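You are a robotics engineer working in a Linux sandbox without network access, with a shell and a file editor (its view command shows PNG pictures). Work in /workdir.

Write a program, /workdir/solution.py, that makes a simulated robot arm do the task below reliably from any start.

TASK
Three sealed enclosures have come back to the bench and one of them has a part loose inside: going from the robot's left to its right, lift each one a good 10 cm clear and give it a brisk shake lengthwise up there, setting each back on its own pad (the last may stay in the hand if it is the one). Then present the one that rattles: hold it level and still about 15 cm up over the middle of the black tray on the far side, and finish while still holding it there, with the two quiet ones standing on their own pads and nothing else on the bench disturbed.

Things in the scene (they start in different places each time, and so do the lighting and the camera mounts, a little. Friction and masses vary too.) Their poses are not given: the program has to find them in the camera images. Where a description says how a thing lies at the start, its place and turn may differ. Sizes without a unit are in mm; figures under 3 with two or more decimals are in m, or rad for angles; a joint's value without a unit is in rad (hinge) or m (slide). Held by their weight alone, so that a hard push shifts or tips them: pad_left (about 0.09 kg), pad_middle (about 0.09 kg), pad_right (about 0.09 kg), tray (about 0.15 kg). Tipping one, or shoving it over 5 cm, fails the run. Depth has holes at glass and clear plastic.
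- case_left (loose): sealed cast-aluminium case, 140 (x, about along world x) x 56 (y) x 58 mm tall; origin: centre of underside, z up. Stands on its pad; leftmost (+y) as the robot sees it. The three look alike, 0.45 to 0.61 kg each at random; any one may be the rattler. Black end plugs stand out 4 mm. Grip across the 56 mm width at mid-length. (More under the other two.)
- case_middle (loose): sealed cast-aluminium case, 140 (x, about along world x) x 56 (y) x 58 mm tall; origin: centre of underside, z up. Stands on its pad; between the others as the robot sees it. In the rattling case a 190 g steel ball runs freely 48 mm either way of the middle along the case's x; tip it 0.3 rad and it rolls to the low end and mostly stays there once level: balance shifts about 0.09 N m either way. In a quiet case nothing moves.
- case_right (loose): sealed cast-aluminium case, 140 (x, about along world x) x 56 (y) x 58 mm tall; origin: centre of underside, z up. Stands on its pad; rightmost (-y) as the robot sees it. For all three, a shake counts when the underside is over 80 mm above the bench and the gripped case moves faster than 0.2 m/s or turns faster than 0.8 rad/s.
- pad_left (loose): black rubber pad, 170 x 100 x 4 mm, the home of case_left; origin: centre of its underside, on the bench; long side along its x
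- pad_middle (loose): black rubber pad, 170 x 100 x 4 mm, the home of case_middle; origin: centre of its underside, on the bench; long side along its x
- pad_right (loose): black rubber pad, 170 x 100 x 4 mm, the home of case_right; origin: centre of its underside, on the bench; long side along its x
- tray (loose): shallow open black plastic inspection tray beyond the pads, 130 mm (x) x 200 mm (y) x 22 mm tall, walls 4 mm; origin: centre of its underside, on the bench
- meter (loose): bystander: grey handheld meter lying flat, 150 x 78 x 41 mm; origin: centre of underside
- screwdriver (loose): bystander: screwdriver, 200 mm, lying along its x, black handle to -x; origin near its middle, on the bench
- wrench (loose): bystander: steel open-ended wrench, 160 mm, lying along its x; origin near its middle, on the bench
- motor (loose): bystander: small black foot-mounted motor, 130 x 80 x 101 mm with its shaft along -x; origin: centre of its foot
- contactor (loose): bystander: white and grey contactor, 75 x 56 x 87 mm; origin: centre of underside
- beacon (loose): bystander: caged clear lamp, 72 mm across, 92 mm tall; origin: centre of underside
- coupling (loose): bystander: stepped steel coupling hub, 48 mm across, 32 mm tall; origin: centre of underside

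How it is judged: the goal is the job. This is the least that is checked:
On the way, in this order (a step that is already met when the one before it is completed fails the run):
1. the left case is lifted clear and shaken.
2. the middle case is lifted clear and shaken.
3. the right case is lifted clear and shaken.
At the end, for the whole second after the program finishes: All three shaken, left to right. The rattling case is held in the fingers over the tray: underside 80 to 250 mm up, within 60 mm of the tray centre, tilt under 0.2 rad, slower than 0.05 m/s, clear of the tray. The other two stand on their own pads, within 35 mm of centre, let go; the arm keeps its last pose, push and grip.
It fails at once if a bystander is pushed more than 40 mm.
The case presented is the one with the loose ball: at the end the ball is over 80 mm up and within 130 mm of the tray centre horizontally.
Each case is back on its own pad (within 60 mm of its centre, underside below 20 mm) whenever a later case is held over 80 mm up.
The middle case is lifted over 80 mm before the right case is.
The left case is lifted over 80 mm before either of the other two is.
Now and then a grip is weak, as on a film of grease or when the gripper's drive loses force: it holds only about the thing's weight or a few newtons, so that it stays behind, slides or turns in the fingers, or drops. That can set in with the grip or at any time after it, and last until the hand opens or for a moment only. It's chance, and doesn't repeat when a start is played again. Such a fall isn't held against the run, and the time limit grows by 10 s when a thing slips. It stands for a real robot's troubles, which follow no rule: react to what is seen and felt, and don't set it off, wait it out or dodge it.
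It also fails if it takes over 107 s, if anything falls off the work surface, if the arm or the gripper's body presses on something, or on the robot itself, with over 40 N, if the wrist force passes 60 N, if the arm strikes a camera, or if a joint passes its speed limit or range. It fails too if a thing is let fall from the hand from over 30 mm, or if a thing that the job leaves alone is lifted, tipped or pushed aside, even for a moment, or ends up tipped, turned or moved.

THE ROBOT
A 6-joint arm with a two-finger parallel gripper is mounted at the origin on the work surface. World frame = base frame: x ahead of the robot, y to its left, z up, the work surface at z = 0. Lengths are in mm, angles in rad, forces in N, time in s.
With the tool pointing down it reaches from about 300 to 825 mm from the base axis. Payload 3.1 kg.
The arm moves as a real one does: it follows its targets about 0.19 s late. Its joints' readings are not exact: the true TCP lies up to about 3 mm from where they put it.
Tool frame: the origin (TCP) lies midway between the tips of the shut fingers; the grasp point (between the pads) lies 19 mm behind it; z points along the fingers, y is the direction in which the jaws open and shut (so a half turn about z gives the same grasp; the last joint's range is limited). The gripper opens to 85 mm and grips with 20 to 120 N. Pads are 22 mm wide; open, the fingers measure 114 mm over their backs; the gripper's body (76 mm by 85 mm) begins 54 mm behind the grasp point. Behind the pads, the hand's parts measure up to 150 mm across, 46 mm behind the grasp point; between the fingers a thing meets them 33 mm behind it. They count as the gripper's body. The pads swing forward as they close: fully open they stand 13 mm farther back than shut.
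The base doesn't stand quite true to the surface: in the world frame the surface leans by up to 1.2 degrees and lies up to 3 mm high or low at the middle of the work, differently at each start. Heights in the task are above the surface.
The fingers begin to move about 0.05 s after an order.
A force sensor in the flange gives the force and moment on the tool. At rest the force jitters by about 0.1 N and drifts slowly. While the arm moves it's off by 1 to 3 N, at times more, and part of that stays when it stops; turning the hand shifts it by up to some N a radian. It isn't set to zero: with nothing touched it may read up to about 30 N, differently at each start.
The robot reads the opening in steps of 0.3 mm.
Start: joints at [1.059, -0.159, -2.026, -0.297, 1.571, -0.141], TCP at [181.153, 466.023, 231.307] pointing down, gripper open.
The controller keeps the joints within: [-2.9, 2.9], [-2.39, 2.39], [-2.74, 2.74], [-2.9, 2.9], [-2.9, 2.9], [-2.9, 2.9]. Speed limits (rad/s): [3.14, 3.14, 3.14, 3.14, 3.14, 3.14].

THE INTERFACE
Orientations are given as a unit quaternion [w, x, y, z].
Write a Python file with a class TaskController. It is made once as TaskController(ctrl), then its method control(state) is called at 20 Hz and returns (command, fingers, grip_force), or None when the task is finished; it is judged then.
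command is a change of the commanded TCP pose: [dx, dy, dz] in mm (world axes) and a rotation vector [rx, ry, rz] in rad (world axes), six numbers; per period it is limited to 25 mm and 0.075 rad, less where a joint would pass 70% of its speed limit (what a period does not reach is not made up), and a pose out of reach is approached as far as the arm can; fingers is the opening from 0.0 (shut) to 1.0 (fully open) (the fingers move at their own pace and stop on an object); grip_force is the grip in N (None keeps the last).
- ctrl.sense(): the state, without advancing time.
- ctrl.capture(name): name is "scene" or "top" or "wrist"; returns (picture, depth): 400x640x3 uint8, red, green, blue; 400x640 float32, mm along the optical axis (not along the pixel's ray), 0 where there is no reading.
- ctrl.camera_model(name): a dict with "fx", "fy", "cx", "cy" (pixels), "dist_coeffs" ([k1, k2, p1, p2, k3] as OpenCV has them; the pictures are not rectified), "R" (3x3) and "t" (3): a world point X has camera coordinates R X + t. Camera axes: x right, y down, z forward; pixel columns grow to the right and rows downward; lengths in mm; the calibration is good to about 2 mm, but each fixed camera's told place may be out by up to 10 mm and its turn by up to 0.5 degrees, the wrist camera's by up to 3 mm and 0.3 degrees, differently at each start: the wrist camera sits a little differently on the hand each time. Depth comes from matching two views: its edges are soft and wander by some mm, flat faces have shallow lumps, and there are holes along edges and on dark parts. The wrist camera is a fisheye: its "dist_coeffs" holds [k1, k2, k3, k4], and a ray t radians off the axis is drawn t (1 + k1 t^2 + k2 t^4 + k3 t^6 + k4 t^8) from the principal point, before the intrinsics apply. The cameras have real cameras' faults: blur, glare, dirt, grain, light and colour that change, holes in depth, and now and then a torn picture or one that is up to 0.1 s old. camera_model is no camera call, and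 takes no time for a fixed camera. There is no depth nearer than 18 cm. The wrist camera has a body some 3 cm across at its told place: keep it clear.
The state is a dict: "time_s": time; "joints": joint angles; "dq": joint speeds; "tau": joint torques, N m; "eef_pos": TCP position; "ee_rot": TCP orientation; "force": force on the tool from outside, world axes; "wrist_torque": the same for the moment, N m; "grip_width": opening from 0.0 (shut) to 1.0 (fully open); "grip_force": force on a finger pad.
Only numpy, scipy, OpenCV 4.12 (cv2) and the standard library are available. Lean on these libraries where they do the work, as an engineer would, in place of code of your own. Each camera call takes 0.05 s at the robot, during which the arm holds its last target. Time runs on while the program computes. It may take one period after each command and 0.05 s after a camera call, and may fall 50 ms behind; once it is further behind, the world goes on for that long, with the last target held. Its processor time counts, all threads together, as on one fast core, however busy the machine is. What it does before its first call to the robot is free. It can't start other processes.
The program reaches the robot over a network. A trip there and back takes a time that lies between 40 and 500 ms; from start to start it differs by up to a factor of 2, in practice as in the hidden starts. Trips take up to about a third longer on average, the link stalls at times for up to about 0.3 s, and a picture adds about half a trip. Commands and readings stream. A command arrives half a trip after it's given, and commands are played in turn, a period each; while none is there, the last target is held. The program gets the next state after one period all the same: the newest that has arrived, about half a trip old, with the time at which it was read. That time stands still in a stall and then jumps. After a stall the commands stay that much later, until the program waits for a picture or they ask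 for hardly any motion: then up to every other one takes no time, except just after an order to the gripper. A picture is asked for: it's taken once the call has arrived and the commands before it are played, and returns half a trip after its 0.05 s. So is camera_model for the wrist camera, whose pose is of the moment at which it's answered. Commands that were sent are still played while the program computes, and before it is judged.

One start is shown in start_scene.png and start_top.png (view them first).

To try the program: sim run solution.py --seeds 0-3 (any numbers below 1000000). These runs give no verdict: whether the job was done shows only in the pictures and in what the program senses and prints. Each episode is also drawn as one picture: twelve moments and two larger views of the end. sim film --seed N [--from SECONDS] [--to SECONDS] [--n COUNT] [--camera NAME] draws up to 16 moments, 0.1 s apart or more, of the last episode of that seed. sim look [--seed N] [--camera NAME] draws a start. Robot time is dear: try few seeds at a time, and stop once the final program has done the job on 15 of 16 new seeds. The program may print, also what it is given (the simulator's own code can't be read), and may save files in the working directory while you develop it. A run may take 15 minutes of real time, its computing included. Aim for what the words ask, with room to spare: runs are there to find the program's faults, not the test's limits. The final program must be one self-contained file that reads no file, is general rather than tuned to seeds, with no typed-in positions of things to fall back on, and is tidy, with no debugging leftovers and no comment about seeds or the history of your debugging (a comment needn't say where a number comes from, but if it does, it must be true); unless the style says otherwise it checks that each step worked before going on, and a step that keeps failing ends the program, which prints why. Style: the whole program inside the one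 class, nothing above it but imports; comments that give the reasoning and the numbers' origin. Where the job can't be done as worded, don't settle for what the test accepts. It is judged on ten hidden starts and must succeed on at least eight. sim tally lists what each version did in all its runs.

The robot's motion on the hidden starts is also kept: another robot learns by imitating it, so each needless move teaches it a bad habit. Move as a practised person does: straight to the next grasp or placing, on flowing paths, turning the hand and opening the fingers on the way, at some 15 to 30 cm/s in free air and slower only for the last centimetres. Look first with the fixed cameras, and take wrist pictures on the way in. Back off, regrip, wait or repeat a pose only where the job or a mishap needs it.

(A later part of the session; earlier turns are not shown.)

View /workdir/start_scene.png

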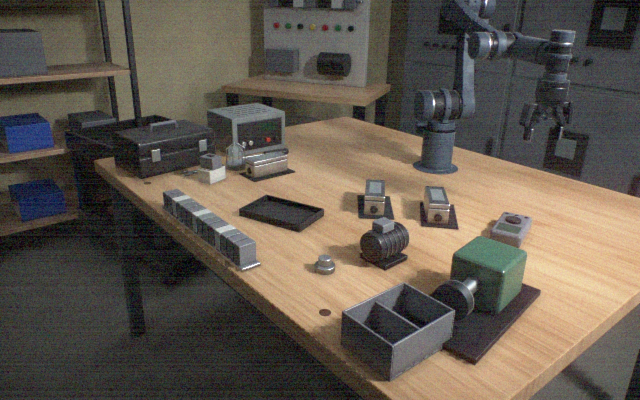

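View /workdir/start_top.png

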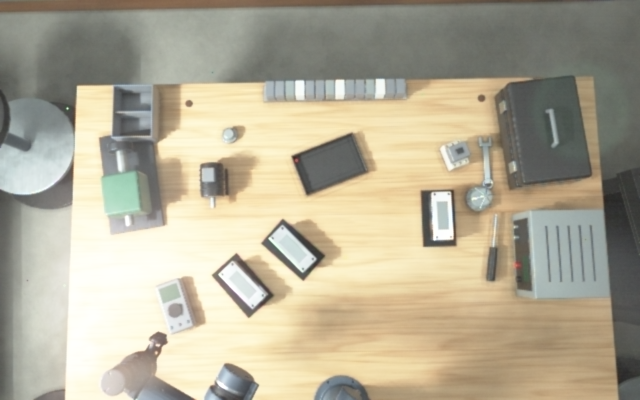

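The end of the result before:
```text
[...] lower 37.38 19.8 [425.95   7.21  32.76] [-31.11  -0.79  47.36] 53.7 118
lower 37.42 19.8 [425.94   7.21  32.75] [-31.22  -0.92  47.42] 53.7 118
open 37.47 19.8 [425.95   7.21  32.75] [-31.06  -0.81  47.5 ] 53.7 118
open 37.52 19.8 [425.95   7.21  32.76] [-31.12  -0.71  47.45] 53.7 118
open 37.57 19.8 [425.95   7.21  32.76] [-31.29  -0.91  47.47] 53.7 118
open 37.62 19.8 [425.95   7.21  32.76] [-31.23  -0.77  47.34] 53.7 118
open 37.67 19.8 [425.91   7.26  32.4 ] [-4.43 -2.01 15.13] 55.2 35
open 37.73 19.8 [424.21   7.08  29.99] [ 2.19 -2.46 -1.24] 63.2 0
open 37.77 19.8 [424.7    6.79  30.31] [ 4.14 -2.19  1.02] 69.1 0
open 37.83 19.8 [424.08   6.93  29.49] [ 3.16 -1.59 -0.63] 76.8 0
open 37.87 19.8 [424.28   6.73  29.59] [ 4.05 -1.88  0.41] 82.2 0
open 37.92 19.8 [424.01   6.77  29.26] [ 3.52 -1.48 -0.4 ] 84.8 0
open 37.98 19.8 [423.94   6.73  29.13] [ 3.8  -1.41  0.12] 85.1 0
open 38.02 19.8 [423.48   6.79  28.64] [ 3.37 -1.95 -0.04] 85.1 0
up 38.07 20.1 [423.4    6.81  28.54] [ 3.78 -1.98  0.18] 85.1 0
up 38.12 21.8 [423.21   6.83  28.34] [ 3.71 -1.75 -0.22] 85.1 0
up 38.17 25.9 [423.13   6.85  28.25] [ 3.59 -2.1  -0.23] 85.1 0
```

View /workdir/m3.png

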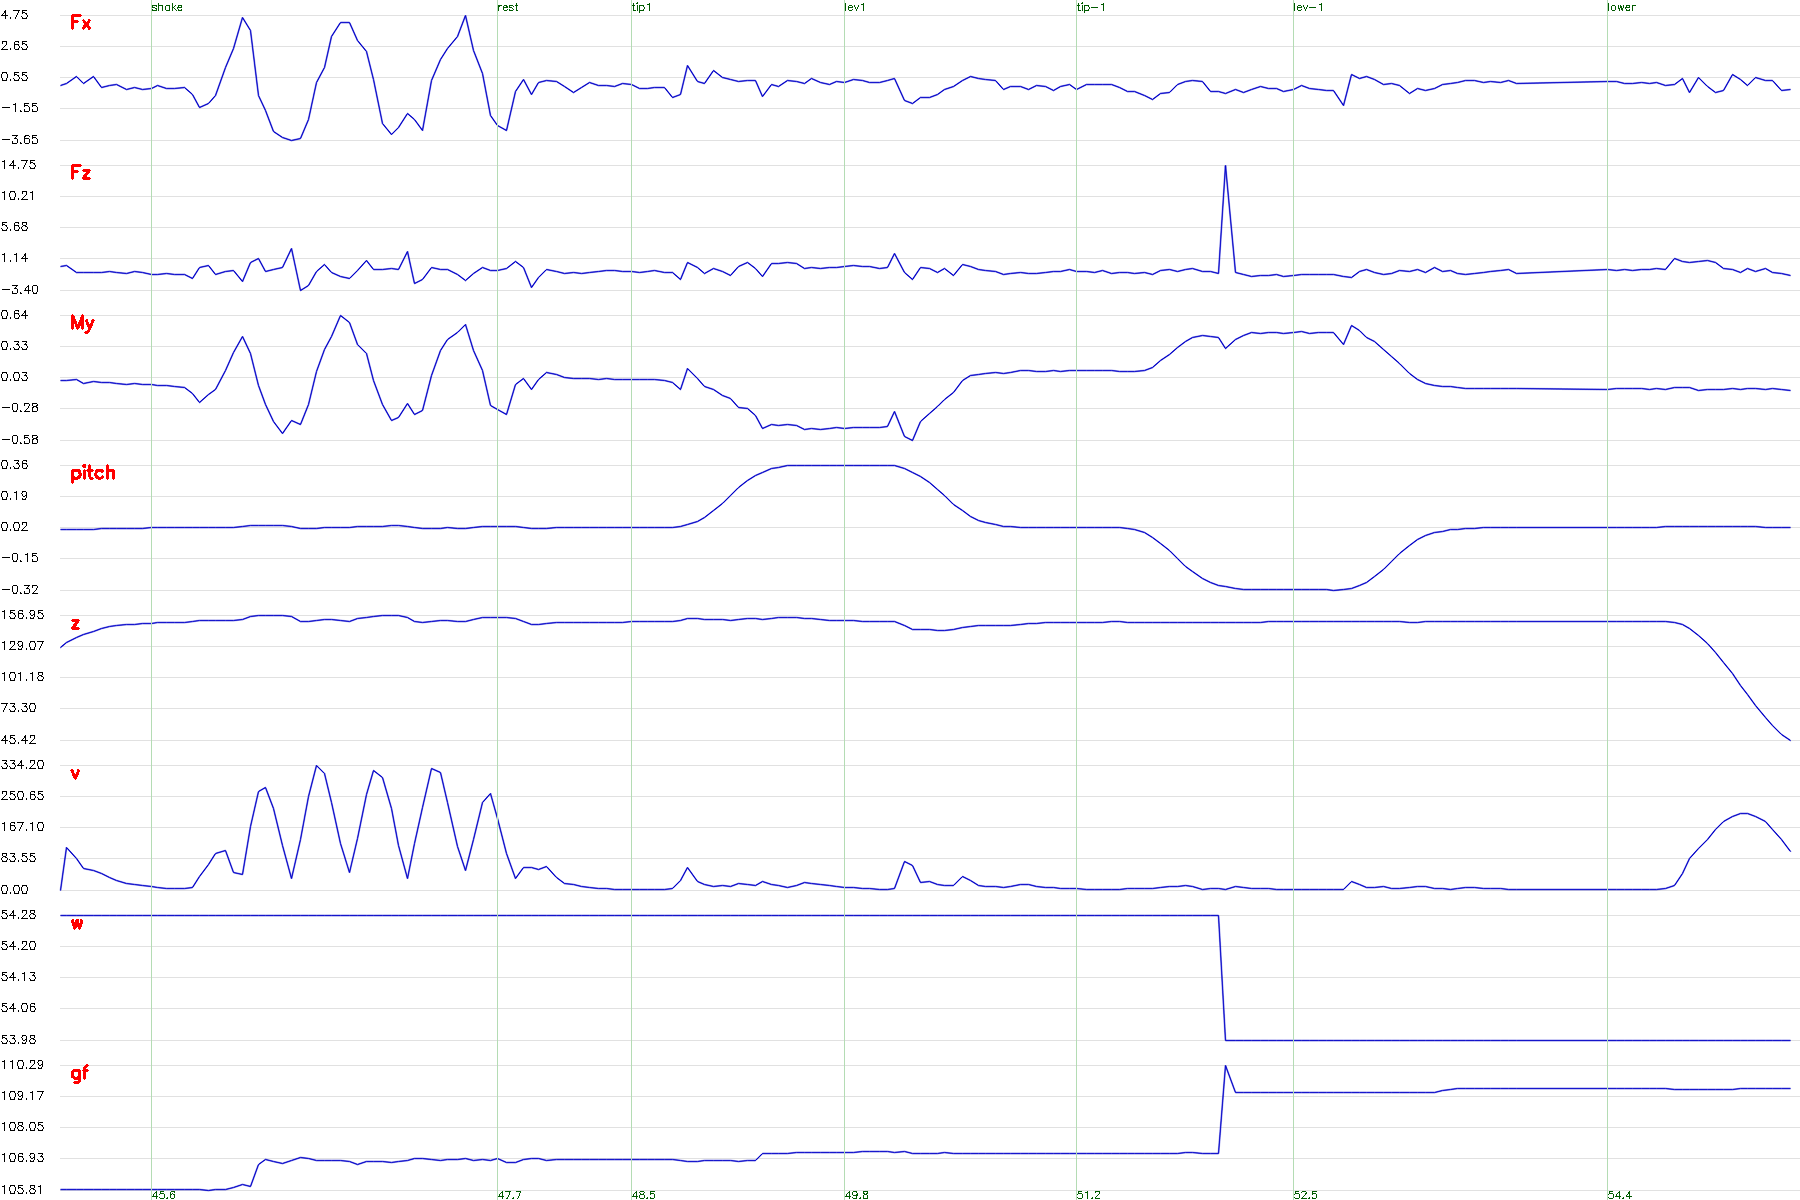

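```bash
cd /workdir; python3 - <<'E'
s=open('exp.py').read()
a=s.index("            self.tag='down'")
s=s[:a]+'''            off=self.pics[-1][4]['eef_pos']-self.pos
            ro=Rotation.from_quat(self.pics[-1][4]['ee_rot'],scalar_first=True)*self.rot.inv()
            for k,(dx,dz,th) in enumerate([(0,0,0),(0,12,0),(0,3,.2),(0,3,-.2),(0,14,.38),(22,0,0),(-20,8,-.3)]):
                rr=r*Rotation.from_rotvec([0,th,0]);g0=p+[0,0,22]+ax*dx+[0,0,dz]
                self.tag='d%d'%k;yield from self.go(g0+rr.apply([0,0,22])-off,ro.inv()*rr,1.1 if k==0 else .5);self.fingers=.8;yield from self.wait(.2)
                self.tag='close';self.force=[40,25,60,40,40,40,40][k]
                for w in np.arange(66,50,-[2,2,2,20,1,2,2][k]): self.fingers=w/85;yield from self.wait(.05)
                self.fingers=0.;yield from self.wait(.4);self.tag=str((dx,dz,th));self.pic()
                if k==0:
                    self.tag='lift';yield from self.go(self.pos+[0,0,10],self.rot,.3);self.force=90;yield from self.wait(.6);self.force=20;yield from self.wait(.5);yield from self.go(self.pos-[0,0,9],self.rot,.4);yield from self.wait(.2)
                self.tag='open';self.fingers=.9;yield from self.wait(.3)
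            return
'''
open('exp2.py','w').write(s)
E
for s in 8 11; do sim run exp2.py --seeds $s-$s; mv data/e.pk data/h$s.pk; done;  python3 pl.py data/h8.pk; cp m2.png m3.png; python3 pl.py data/h11.pk
```

View /workdir/m.png

View /workdir/m2.png

View /workdir/m3.png

```text
seed 8: ran (22.22 s, 0.12 s of it while the program computed)
  peaks (forces smoothed over 0.04 s; joint_speed as a share of its limit): {'wrist_N': 8.38, 'joint_speed': 0.65}
  printed:
    [450. 160.] 0.2617993877991494 [460. 170.] 0.2617993877991494 0.8990582 [ 1.17997273e-04 -2.39125493e-03  2.36080676e+00] [-0.00435695 -0.0036232   2.87282935]
seed 8 drawn, picture: /workdir/pics/film_14_8.png
1 run
seed 11: stopped at 7.02 s: the force at the wrist passed 60 N (7.02 s, 0.15 s of it while the program computed)
  peaks (forces smoothed over 0.04 s; joint_speed as a share of its limit): {'wrist_N': 60.17, 'joint_speed': 0.27}
  printed:
    [370. 255.] -0.2617993877991494 [384. 259.] -0.18325957145940458 0.9133655 [ 1.15147873e-02 -7.44703688e-03 -9.07268778e+00] [ 0.00655437 -0.00738098 -3.53392745]
seed 11 drawn, picture: /workdir/pics/film_15_11.png
1 run
mv: cannot stat 'data/e.pk': No such file or directory
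Traceback (most recent call last):
  File "/workdir/pl.py", line 20, in <module>
    log,pics=pickle.load(open(sys.argv[1],'rb'));plot(log,'m.png',*map(float,sys.argv[2:]))
                         ~~~~^^^^^^^^^^^^^^^^^^
FileNotFoundError: [Errno 2] No such file or directory: 'data/h11.pk'
```

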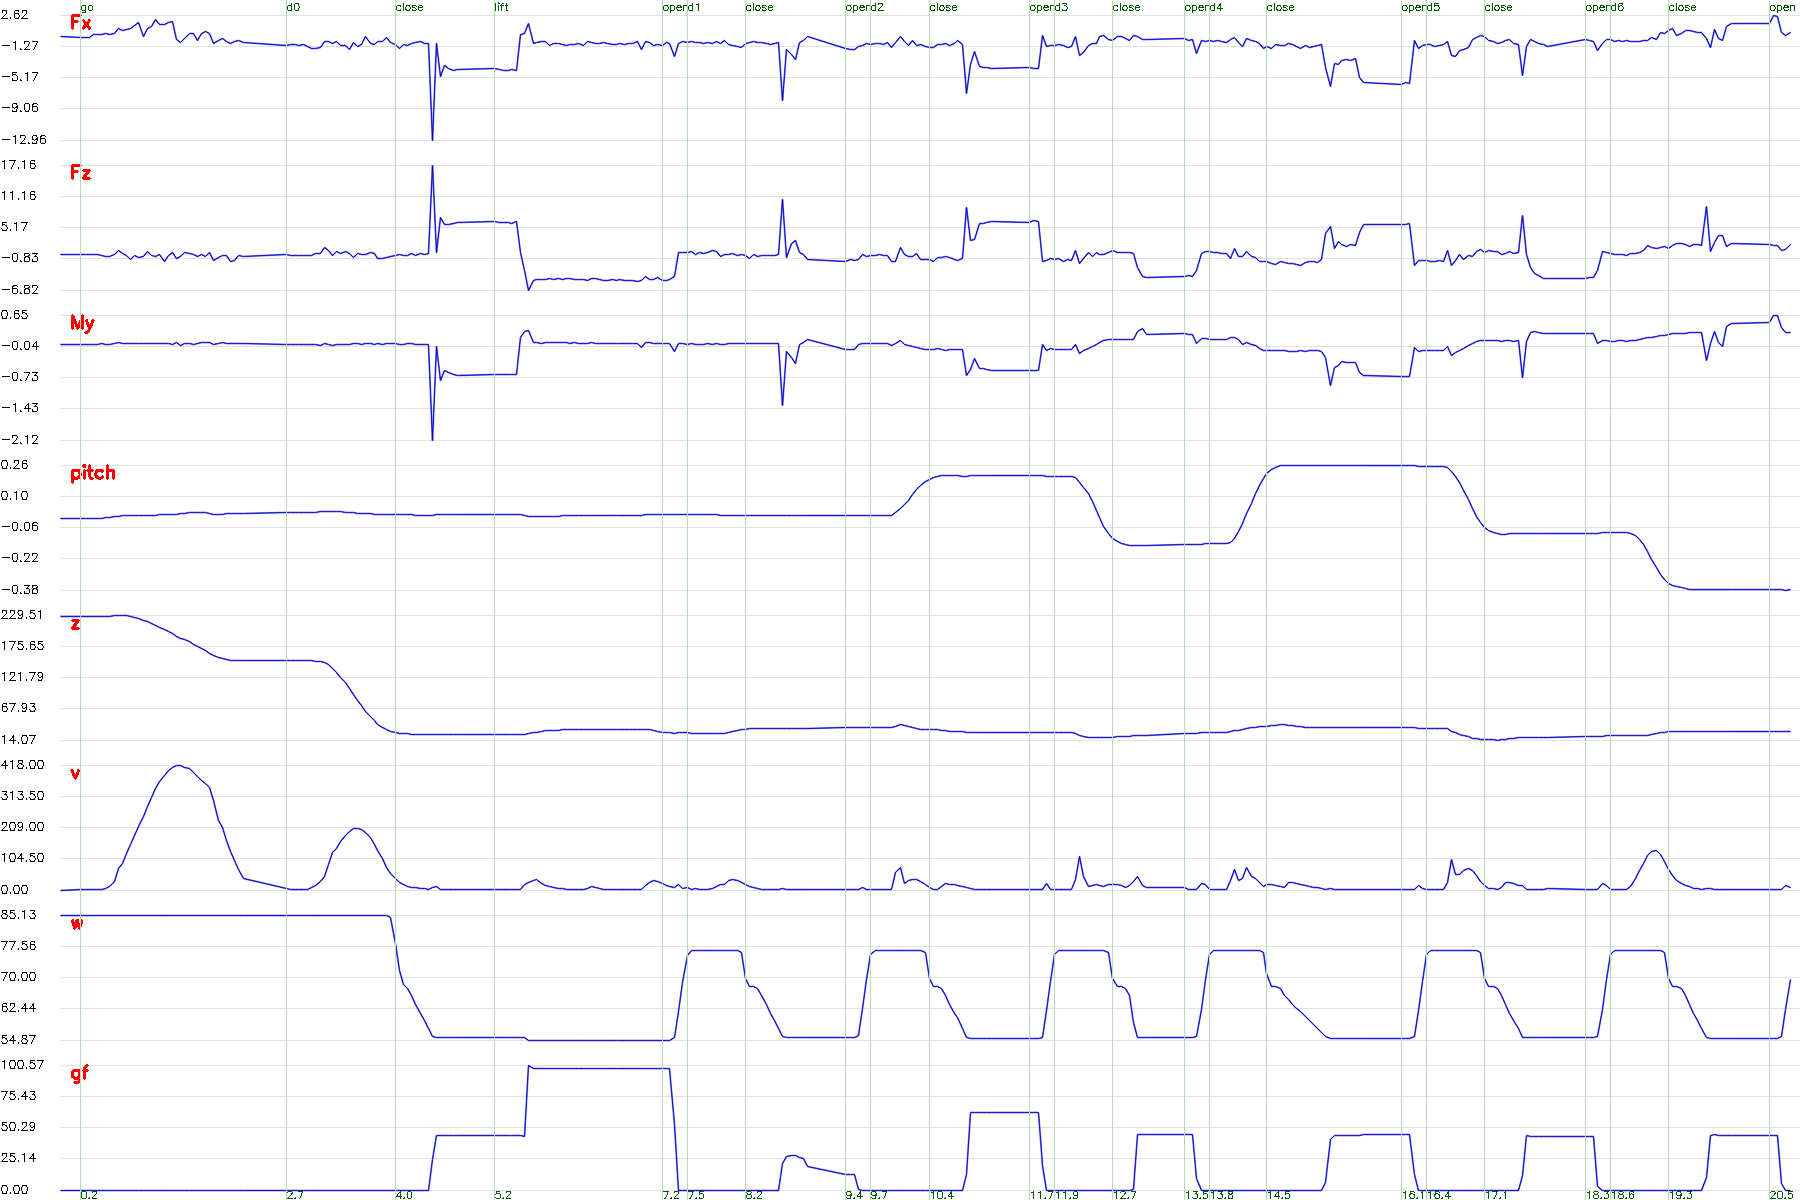

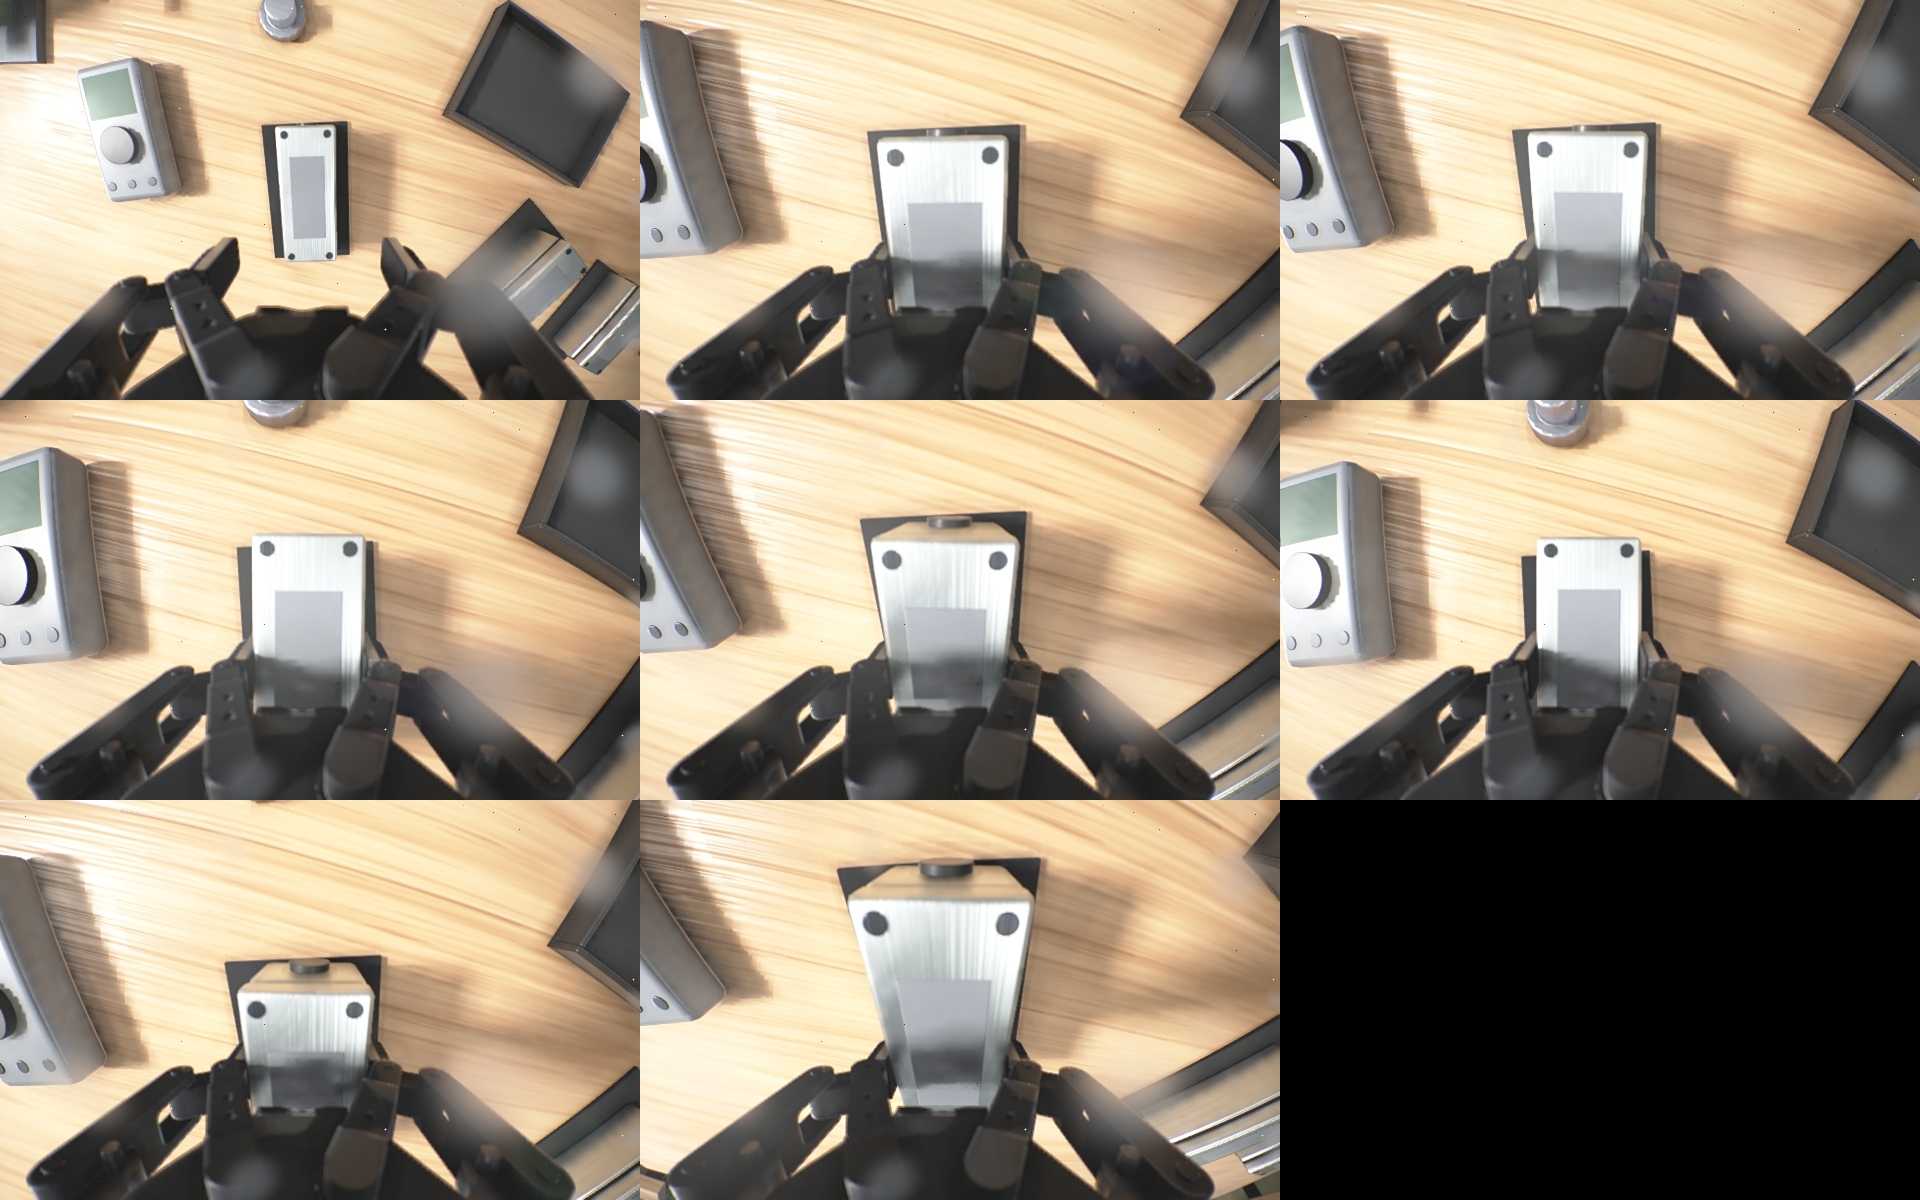

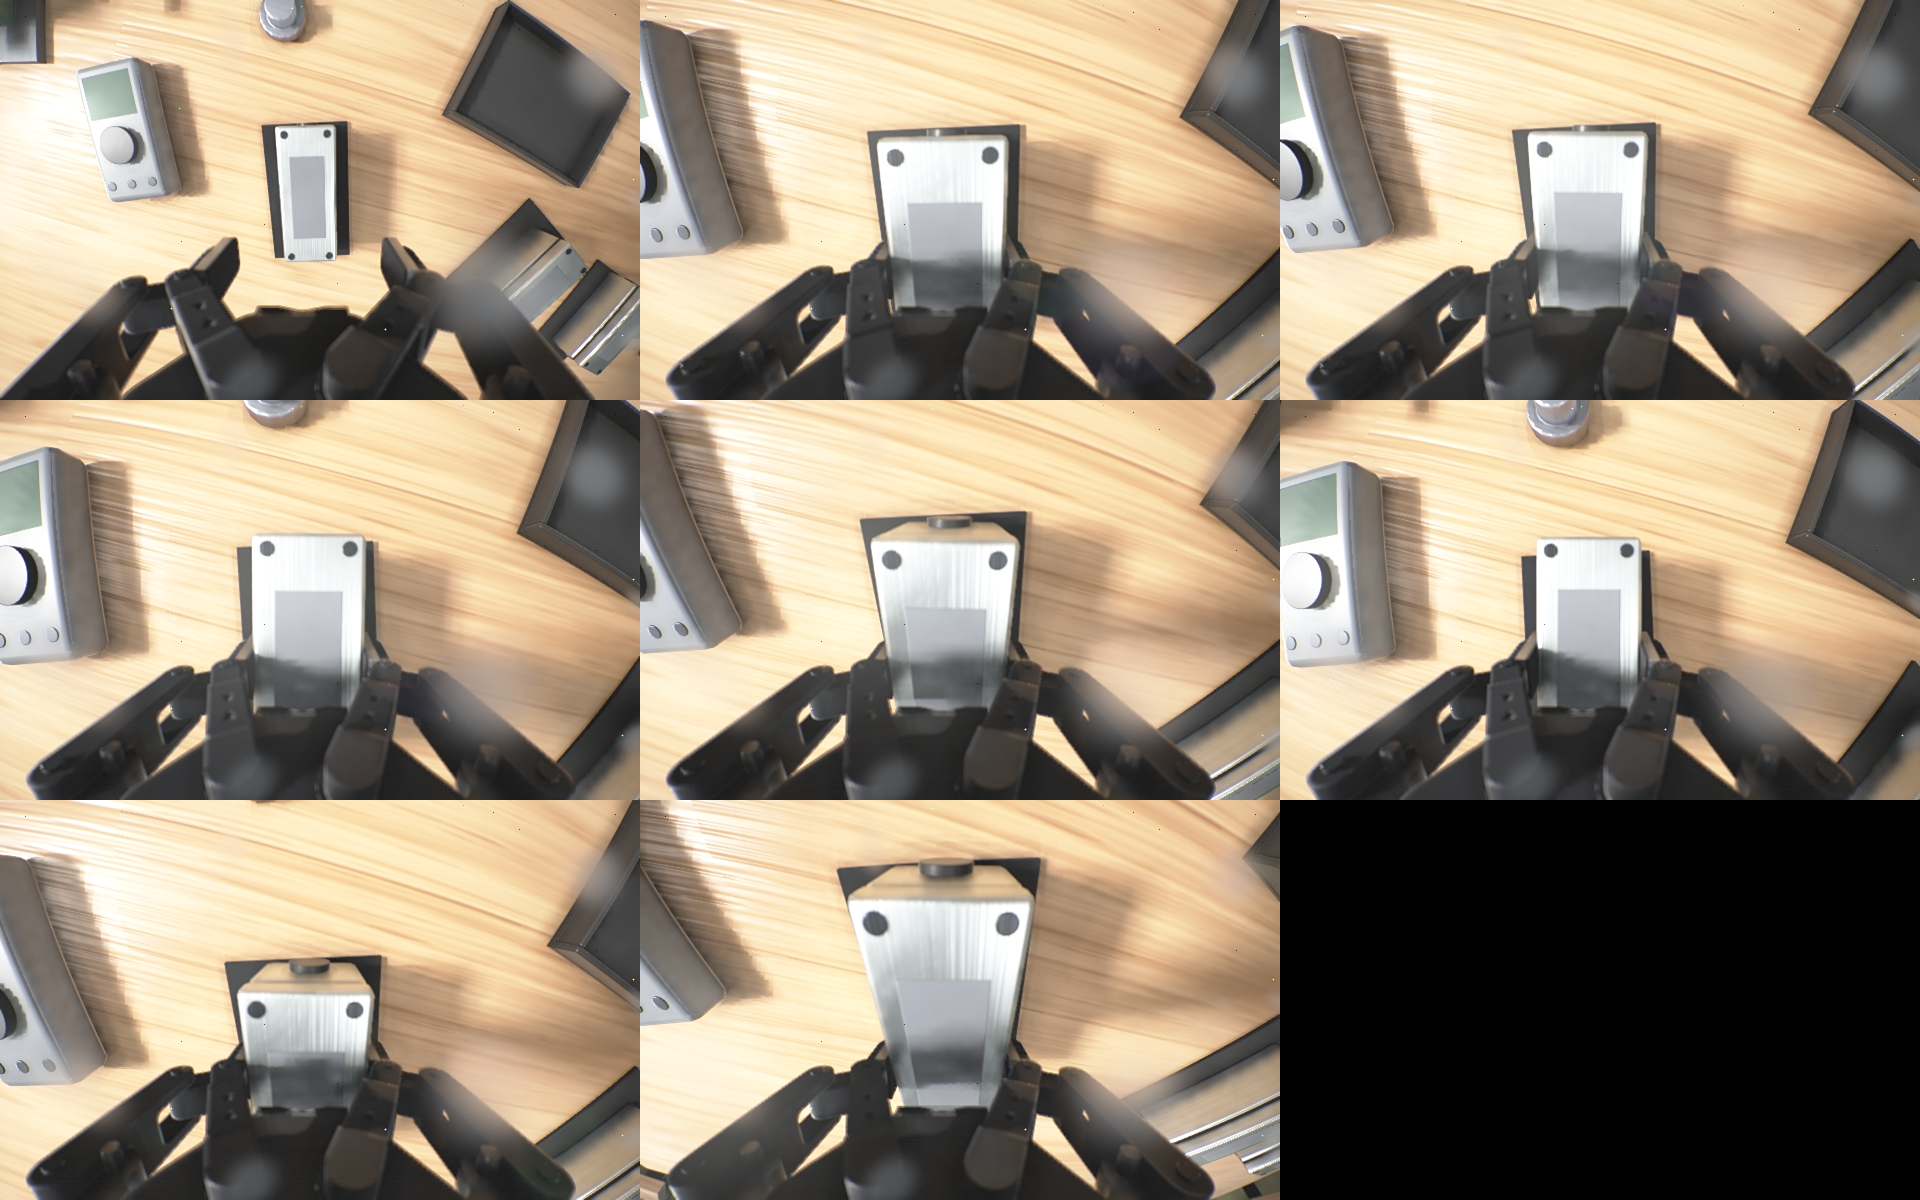

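```bash
cd /workdir; sim film --seed 11 --from 4.6 --to 7.02 --n 16 --camera wrist
```

```text
picture: /workdir/pics/part_0_11.png
```

View /workdir/pics/part_0_11.png

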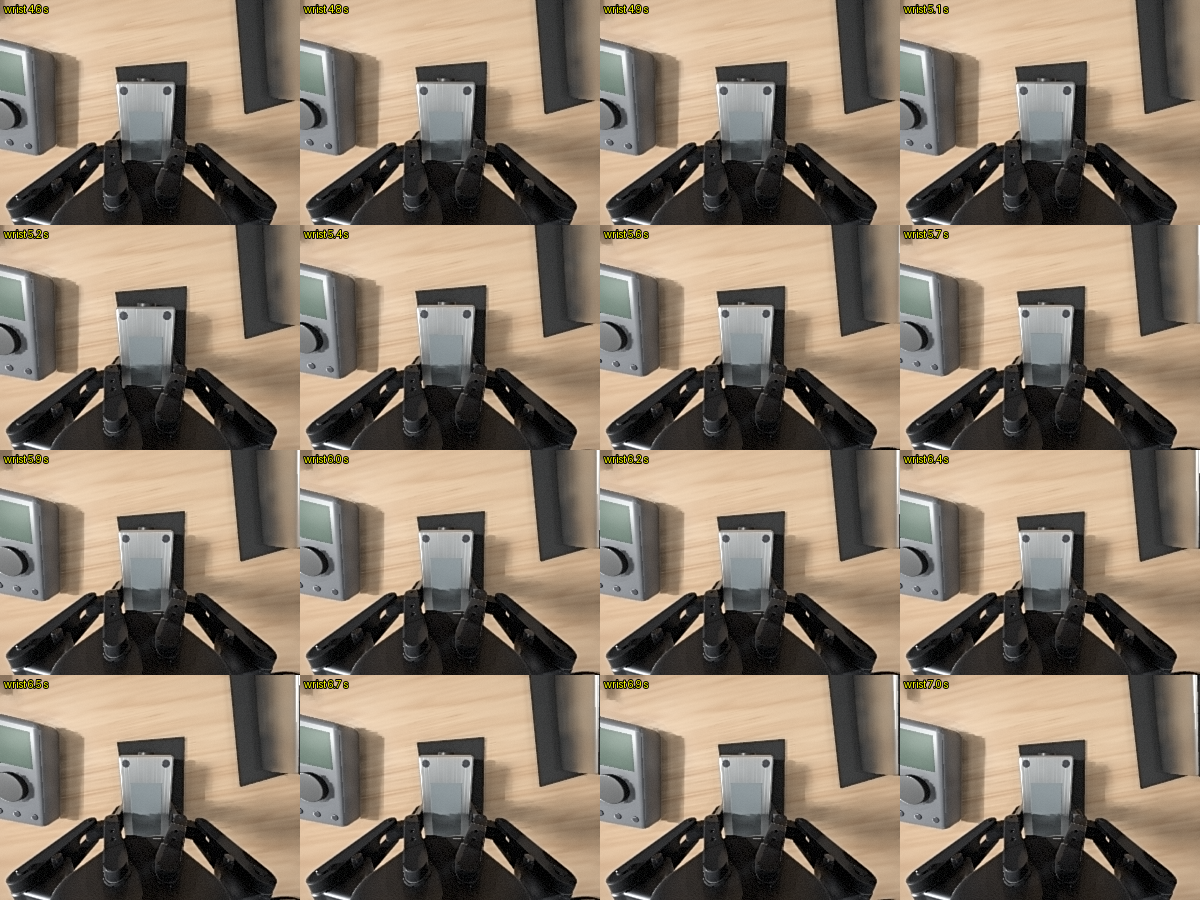

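```bash
cd /workdir; cat > t2.py <<'E'
import pickle,numpy as np,cv2
from base import *
np.set_printoptions(precision=2,suppress=True,linewidth=200)
T=TaskController(None);out=[]
for f in('e2','e3','h8'):
    log,pics=pickle.load(open(f'data/{f}.pk','rb'))
    for tag,im,d,m,s in pics:
        if tag!='go':continue
        v=T.make_view('wrist',im,d,m);b=T.bench_plane(v);R=Rotation.from_quat(s['ee_rot'],scalar_first=True);y0=R.as_euler('xyz')[2]
        g,sc,yw=T.match_cases(v,b,s['eef_pos'][:2],(120,120),2.,y0+np.radians(np.arange(-12,13,1.)))
        at=np.unravel_index(sc.argmax(),sc.shape);c,yaw=g[at],yw[at]
        Q=np.array([[np.cos(yaw),np.sin(yaw)],[-np.sin(yaw),np.cos(yaw)]])
        P=v['cloud'].reshape(-1,3);L=(P[:,:2]-c)@Q.T;k=(abs(L[:,0])<60)&(abs(L[:,1])<20)
        lid=T.fit_plane(P[k],(10,5));print(f,k.sum(),T.level(lid,c)-T.level(b,c),(lid-b)[:2]*57)
        G=np.dstack(np.meshgrid(np.arange(-85,85,.25),np.arange(-40,40,.25)))@Q+c
        px=T.project(v,np.dstack([G,T.level(b,G)+62]));r=cv2.remap(im,px,None,1)[...,::-1].copy()
        cv2.rectangle(r,(60,48),(620,272),(0,0,255))
        for sx in(-1,1):
            for sy in(-1,1):cv2.circle(r,(340+sx*248,160+sy*80),16,(0,255,0))
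        cv2.rectangle(r,(340-160,160-64),(340+160,160+64),(255,0,0))
        out.append(r)
out.append(out[0]*0)
cv2.imwrite('m.png',np.vstack([np.hstack(out[k:k+2]) for k in(0,2,4)]))
E
python3 t2.py
```

View /workdir/m.png

```text
e2 1075 62.14812892266589 [-0.12  0.04]
e3 1065 61.895901747440234 [-0.1   0.19]
e3 1069 61.94590314387909 [-0.12  0.07]
e3 1068 61.766614588499 [-0.    0.05]
h8 1178 62.07909450306726 [-0.03 -0.04]
```

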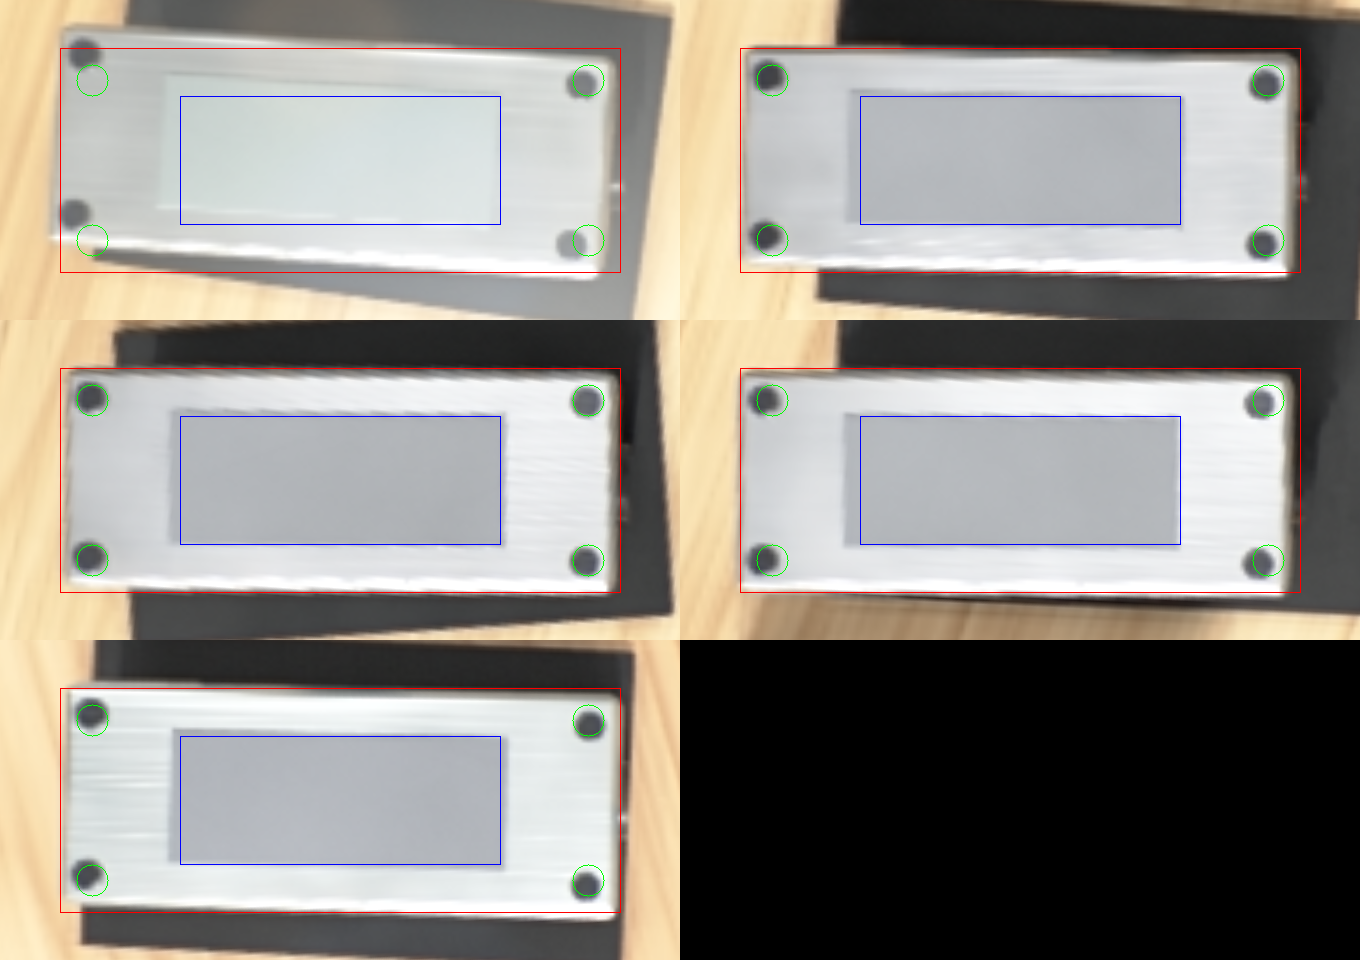

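```bash
cd /workdir; cat > inhand.txt <<'E'

    @staticmethod
    def spot_strength(grey, radii):
        smooth = cv2.GaussianBlur(grey, (0, 0), radii[0] / 5)
        best = np.zeros_like(grey)
        for radius in radii:
            reach = int(np.ceil(1.4 * radius))
            padded = cv2.copyMakeBorder(smooth, *[reach] * 4, cv2.BORDER_REPLICATE)
            ring = np.full_like(grey, np.inf)
            for angle in np.arange(12) * np.pi / 6:
                i, j = (reach + int(round(1.4 * radius * f(angle))) for f in (np.sin, np.cos))
                ring = np.minimum(ring, padded[i:i + grey.shape[0], j:j + grey.shape[1]])
            core = cv2.GaussianBlur(grey, (0, 0), radius / 2.5)
            best = np.maximum(best, (ring - core) / (ring + 10))
        return best

    def lid_in_hand(self, image):
        view = self.mount
        grey = cv2.cvtColor(cv2.medianBlur(image, 3), cv2.COLOR_RGB2GRAY).astype(np.float32)
        left, right, bottom = 200, 440, 300
        patch = grey[:bottom, left:right]
        strength = self.spot_strength(patch, (6.0, 7.5, 9.5, 12.0))
        count, labels = cv2.connectedComponents((strength > 0.06).astype(np.uint8))
        spots = []
        for k in range(1, count):
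            v, u = np.nonzero(labels == k)
            w = strength[v, u]
            spots.append((w.max(), u @ w / w.sum() + left, v @ w / w.sum()))
        spots = np.array(sorted(spots)[-8:])
        if len(spots) < 2:
            return None
        rays = cv2.fisheye.undistortPoints(spots[:, None, 1:].copy(), view["K"], view["D"])[:, 0]
        rays = np.c_[rays, np.ones(len(rays))] @ view["R"]
        eye = -view["t"] @ view["R"]
        best = None
        for i, j in permutations(range(len(spots)), 2):
            A, span = np.c_[rays[i], -rays[j]], np.array([0, 2 * self.SCREW[1], 0])
            ranges = np.linalg.lstsq(A, span, rcond=None)[0]
            middle = eye + (ranges[0] * rays[i] + ranges[1] * rays[j]) / 2
            quality = min(spots[i, 0], spots[j, 0])
            if (np.linalg.norm(A @ ranges - span) < 2.5 and abs(middle[1]) < 9 and -85 < middle[2] < 35
                    and (best is None or quality > best[0])):
                best = quality, middle
        if best is None:
            return None
        screws = best[1]
        pitch, skew = np.meshgrid(np.arange(-0.7, 0.7, 0.01), np.radians(np.arange(-2, 2.1, 0.5)))
        turns = Rotation.from_euler("zy", np.c_[skew.ravel(), pitch.ravel()]).as_matrix()
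        smooth = cv2.GaussianBlur(grey, (0, 0), 0.8)
        score = np.zeros(len(turns))
        lx, ly = self.LABEL / 2
        edges = [((lx, -ly + 3), (lx, ly - 3), (1, 0))]
        for s in (-1, 1):
            edges += [((lx - 2, s * ly), (20, s * ly), (0, 1)), ((20, s * ly), (0, s * ly), (0, 1)), ((55, s * 28), (25, s * 28), (0, 1))]
        for a, b, normal in edges:
            line = np.linspace(a, b, 12) - (self.SCREW[0], 0)
            sides = []
            for side in (-0.6, 0.6):
                points = np.c_[line + side * np.array(normal), np.zeros(len(line))]
                pixels = self.project(view, screws + points @ turns.transpose(0, 2, 1))
                sides.append(cv2.remap(smooth, pixels, None, cv2.INTER_LINEAR))
            score += np.sqrt(np.abs(np.mean((sides[0] - sides[1]) / (sides[0] + sides[1] + 20), axis=1)))
        self.dbg=score.reshape(pitch.shape).max(0),best[0]
        return screws, pitch.ravel()[score.argmax()]
E
(cat base.py inhand.txt) | sed 's/^import cv2/from itertools import permutations\nimport cv2/; s/    DT = 0.05/    SCREW=np.array([62.,20.]);LABEL=np.array([84.,33.6])/' > base2.py
cat > t3.py <<'E'
import pickle,numpy as np,cv2,time
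from base2 import *
np.set_printoptions(precision=2,suppress=True,linewidth=200)
T=TaskController(None);out=np.full((900,1400,3),255,'u1');n=0
for f in('h8','e2','e3'):
    log,pics=pickle.load(open(f'data/{f}.pk','rb'))
    for tag,im,d,m,s in pics:
        R=Rotation.from_quat(s['ee_rot'],scalar_first=True)
        if tag=='go':
            T.mount=dict(name='wrist',K=T.intrinsics(m),D=m['dist_coeffs'],R=m['R']@R.as_matrix(),t=m['t']+m['R']@s['eef_pos']);ref=None;continue
        t=time.process_time();r=T.lid_in_hand(im);t=time.process_time()-t
        if r is None: print(f,tag,None);continue
        if ref is None: ref=(R.apply(r[0])+s['eef_pos'],R)
        print(f,tag,'%.3f'%t,r[0],round(r[1],2),'q %.2f'%T.dbg[1],'truth',R.inv().apply(ref[0]-s['eef_pos']),(R.inv()*ref[1]).as_rotvec()[1].round(2))
        cv2.polylines(out,[np.c_[np.arange(140)*2.4+n%4*350,n//4*220+230-T.dbg[0]*70].astype('i4')],0,(200,0,0));n+=1
cv2.imwrite('m.png',out)
E
python3 t3.py
```

View /workdir/m.png

```text
h8 (0, 0, 0) 0.037 [ 58.67  -2.26 -38.57] -0.04 q 0.43 truth [ 58.67  -2.26 -38.57] 0.0
h8 (0, 12, 0) 0.025 [ 60.71  -0.54 -27.25] -0.07 q 0.44 truth [ 59.52  -2.62 -27.7 ] 0.0
h8 (0, 3, 0.2) 0.031 [ 61.27  -0.52 -21.03] -0.28 q 0.45 truth [ 59.69  -2.44 -23.09] -0.2
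h8 (0, 3, -0.2) 0.038 [ 58.36  -0.49 -50.11] 0.14 q 0.45 truth [ 56.22  -2.07 -46.5 ] 0.15
h8 (0, 14, 0.38) 0.046 [ 60.02  -0.86 -11.45] -0.33 q 0.51 truth [ 55.53  -2.68 -13.64] -0.25
h8 (22, 0, 0) 0.044 [ 37.37  -0.85 -47.12] 0.06 q 0.51 truth [ 33.96  -2.46 -46.17] 0.09
h8 (-20, 8, -0.3) 0.057 [ 71.17  -0.48 -66.38] 0.14 q 0.49 truth [ 66.77  -2.25 -63.22] 0.39
e2 close 0.034 [ 53.68   0.85 -31.8 ] -0.05 q 0.21 truth [ 53.68   0.85 -31.8 ] 0.0
e2 lev-1 None
e3 close 0.032 [ 60.16   0.24 -27.81] -0.05 q 0.43 truth [ 60.16   0.24 -27.81] 0.0
e3 lev-1 0.055 [ 60.52   0.66 -31.4 ] 0.09 q 0.42 truth [59.37 -0.22 94.67] 0.01
e3 close 0.027 [ 61.4   -1.23 -29.83] -0.06 q 0.40 truth [ 61.4   -1.23 -29.83] 0.0
e3 lev-1 0.027 [ 61.97   0.3  -25.33] 0.02 q 0.42 truth [60.47  1.63 92.83] 0.01
e3 close 0.024 [ 62.37   0.28 -29.46] -0.02 q 0.42 truth [ 62.37   0.28 -29.46] 0.0
e3 lev-1 0.024 [ 62.81   0.35 -29.23] -0.05 q 0.42 truth [61.29  4.51 93.39] 0.0
```

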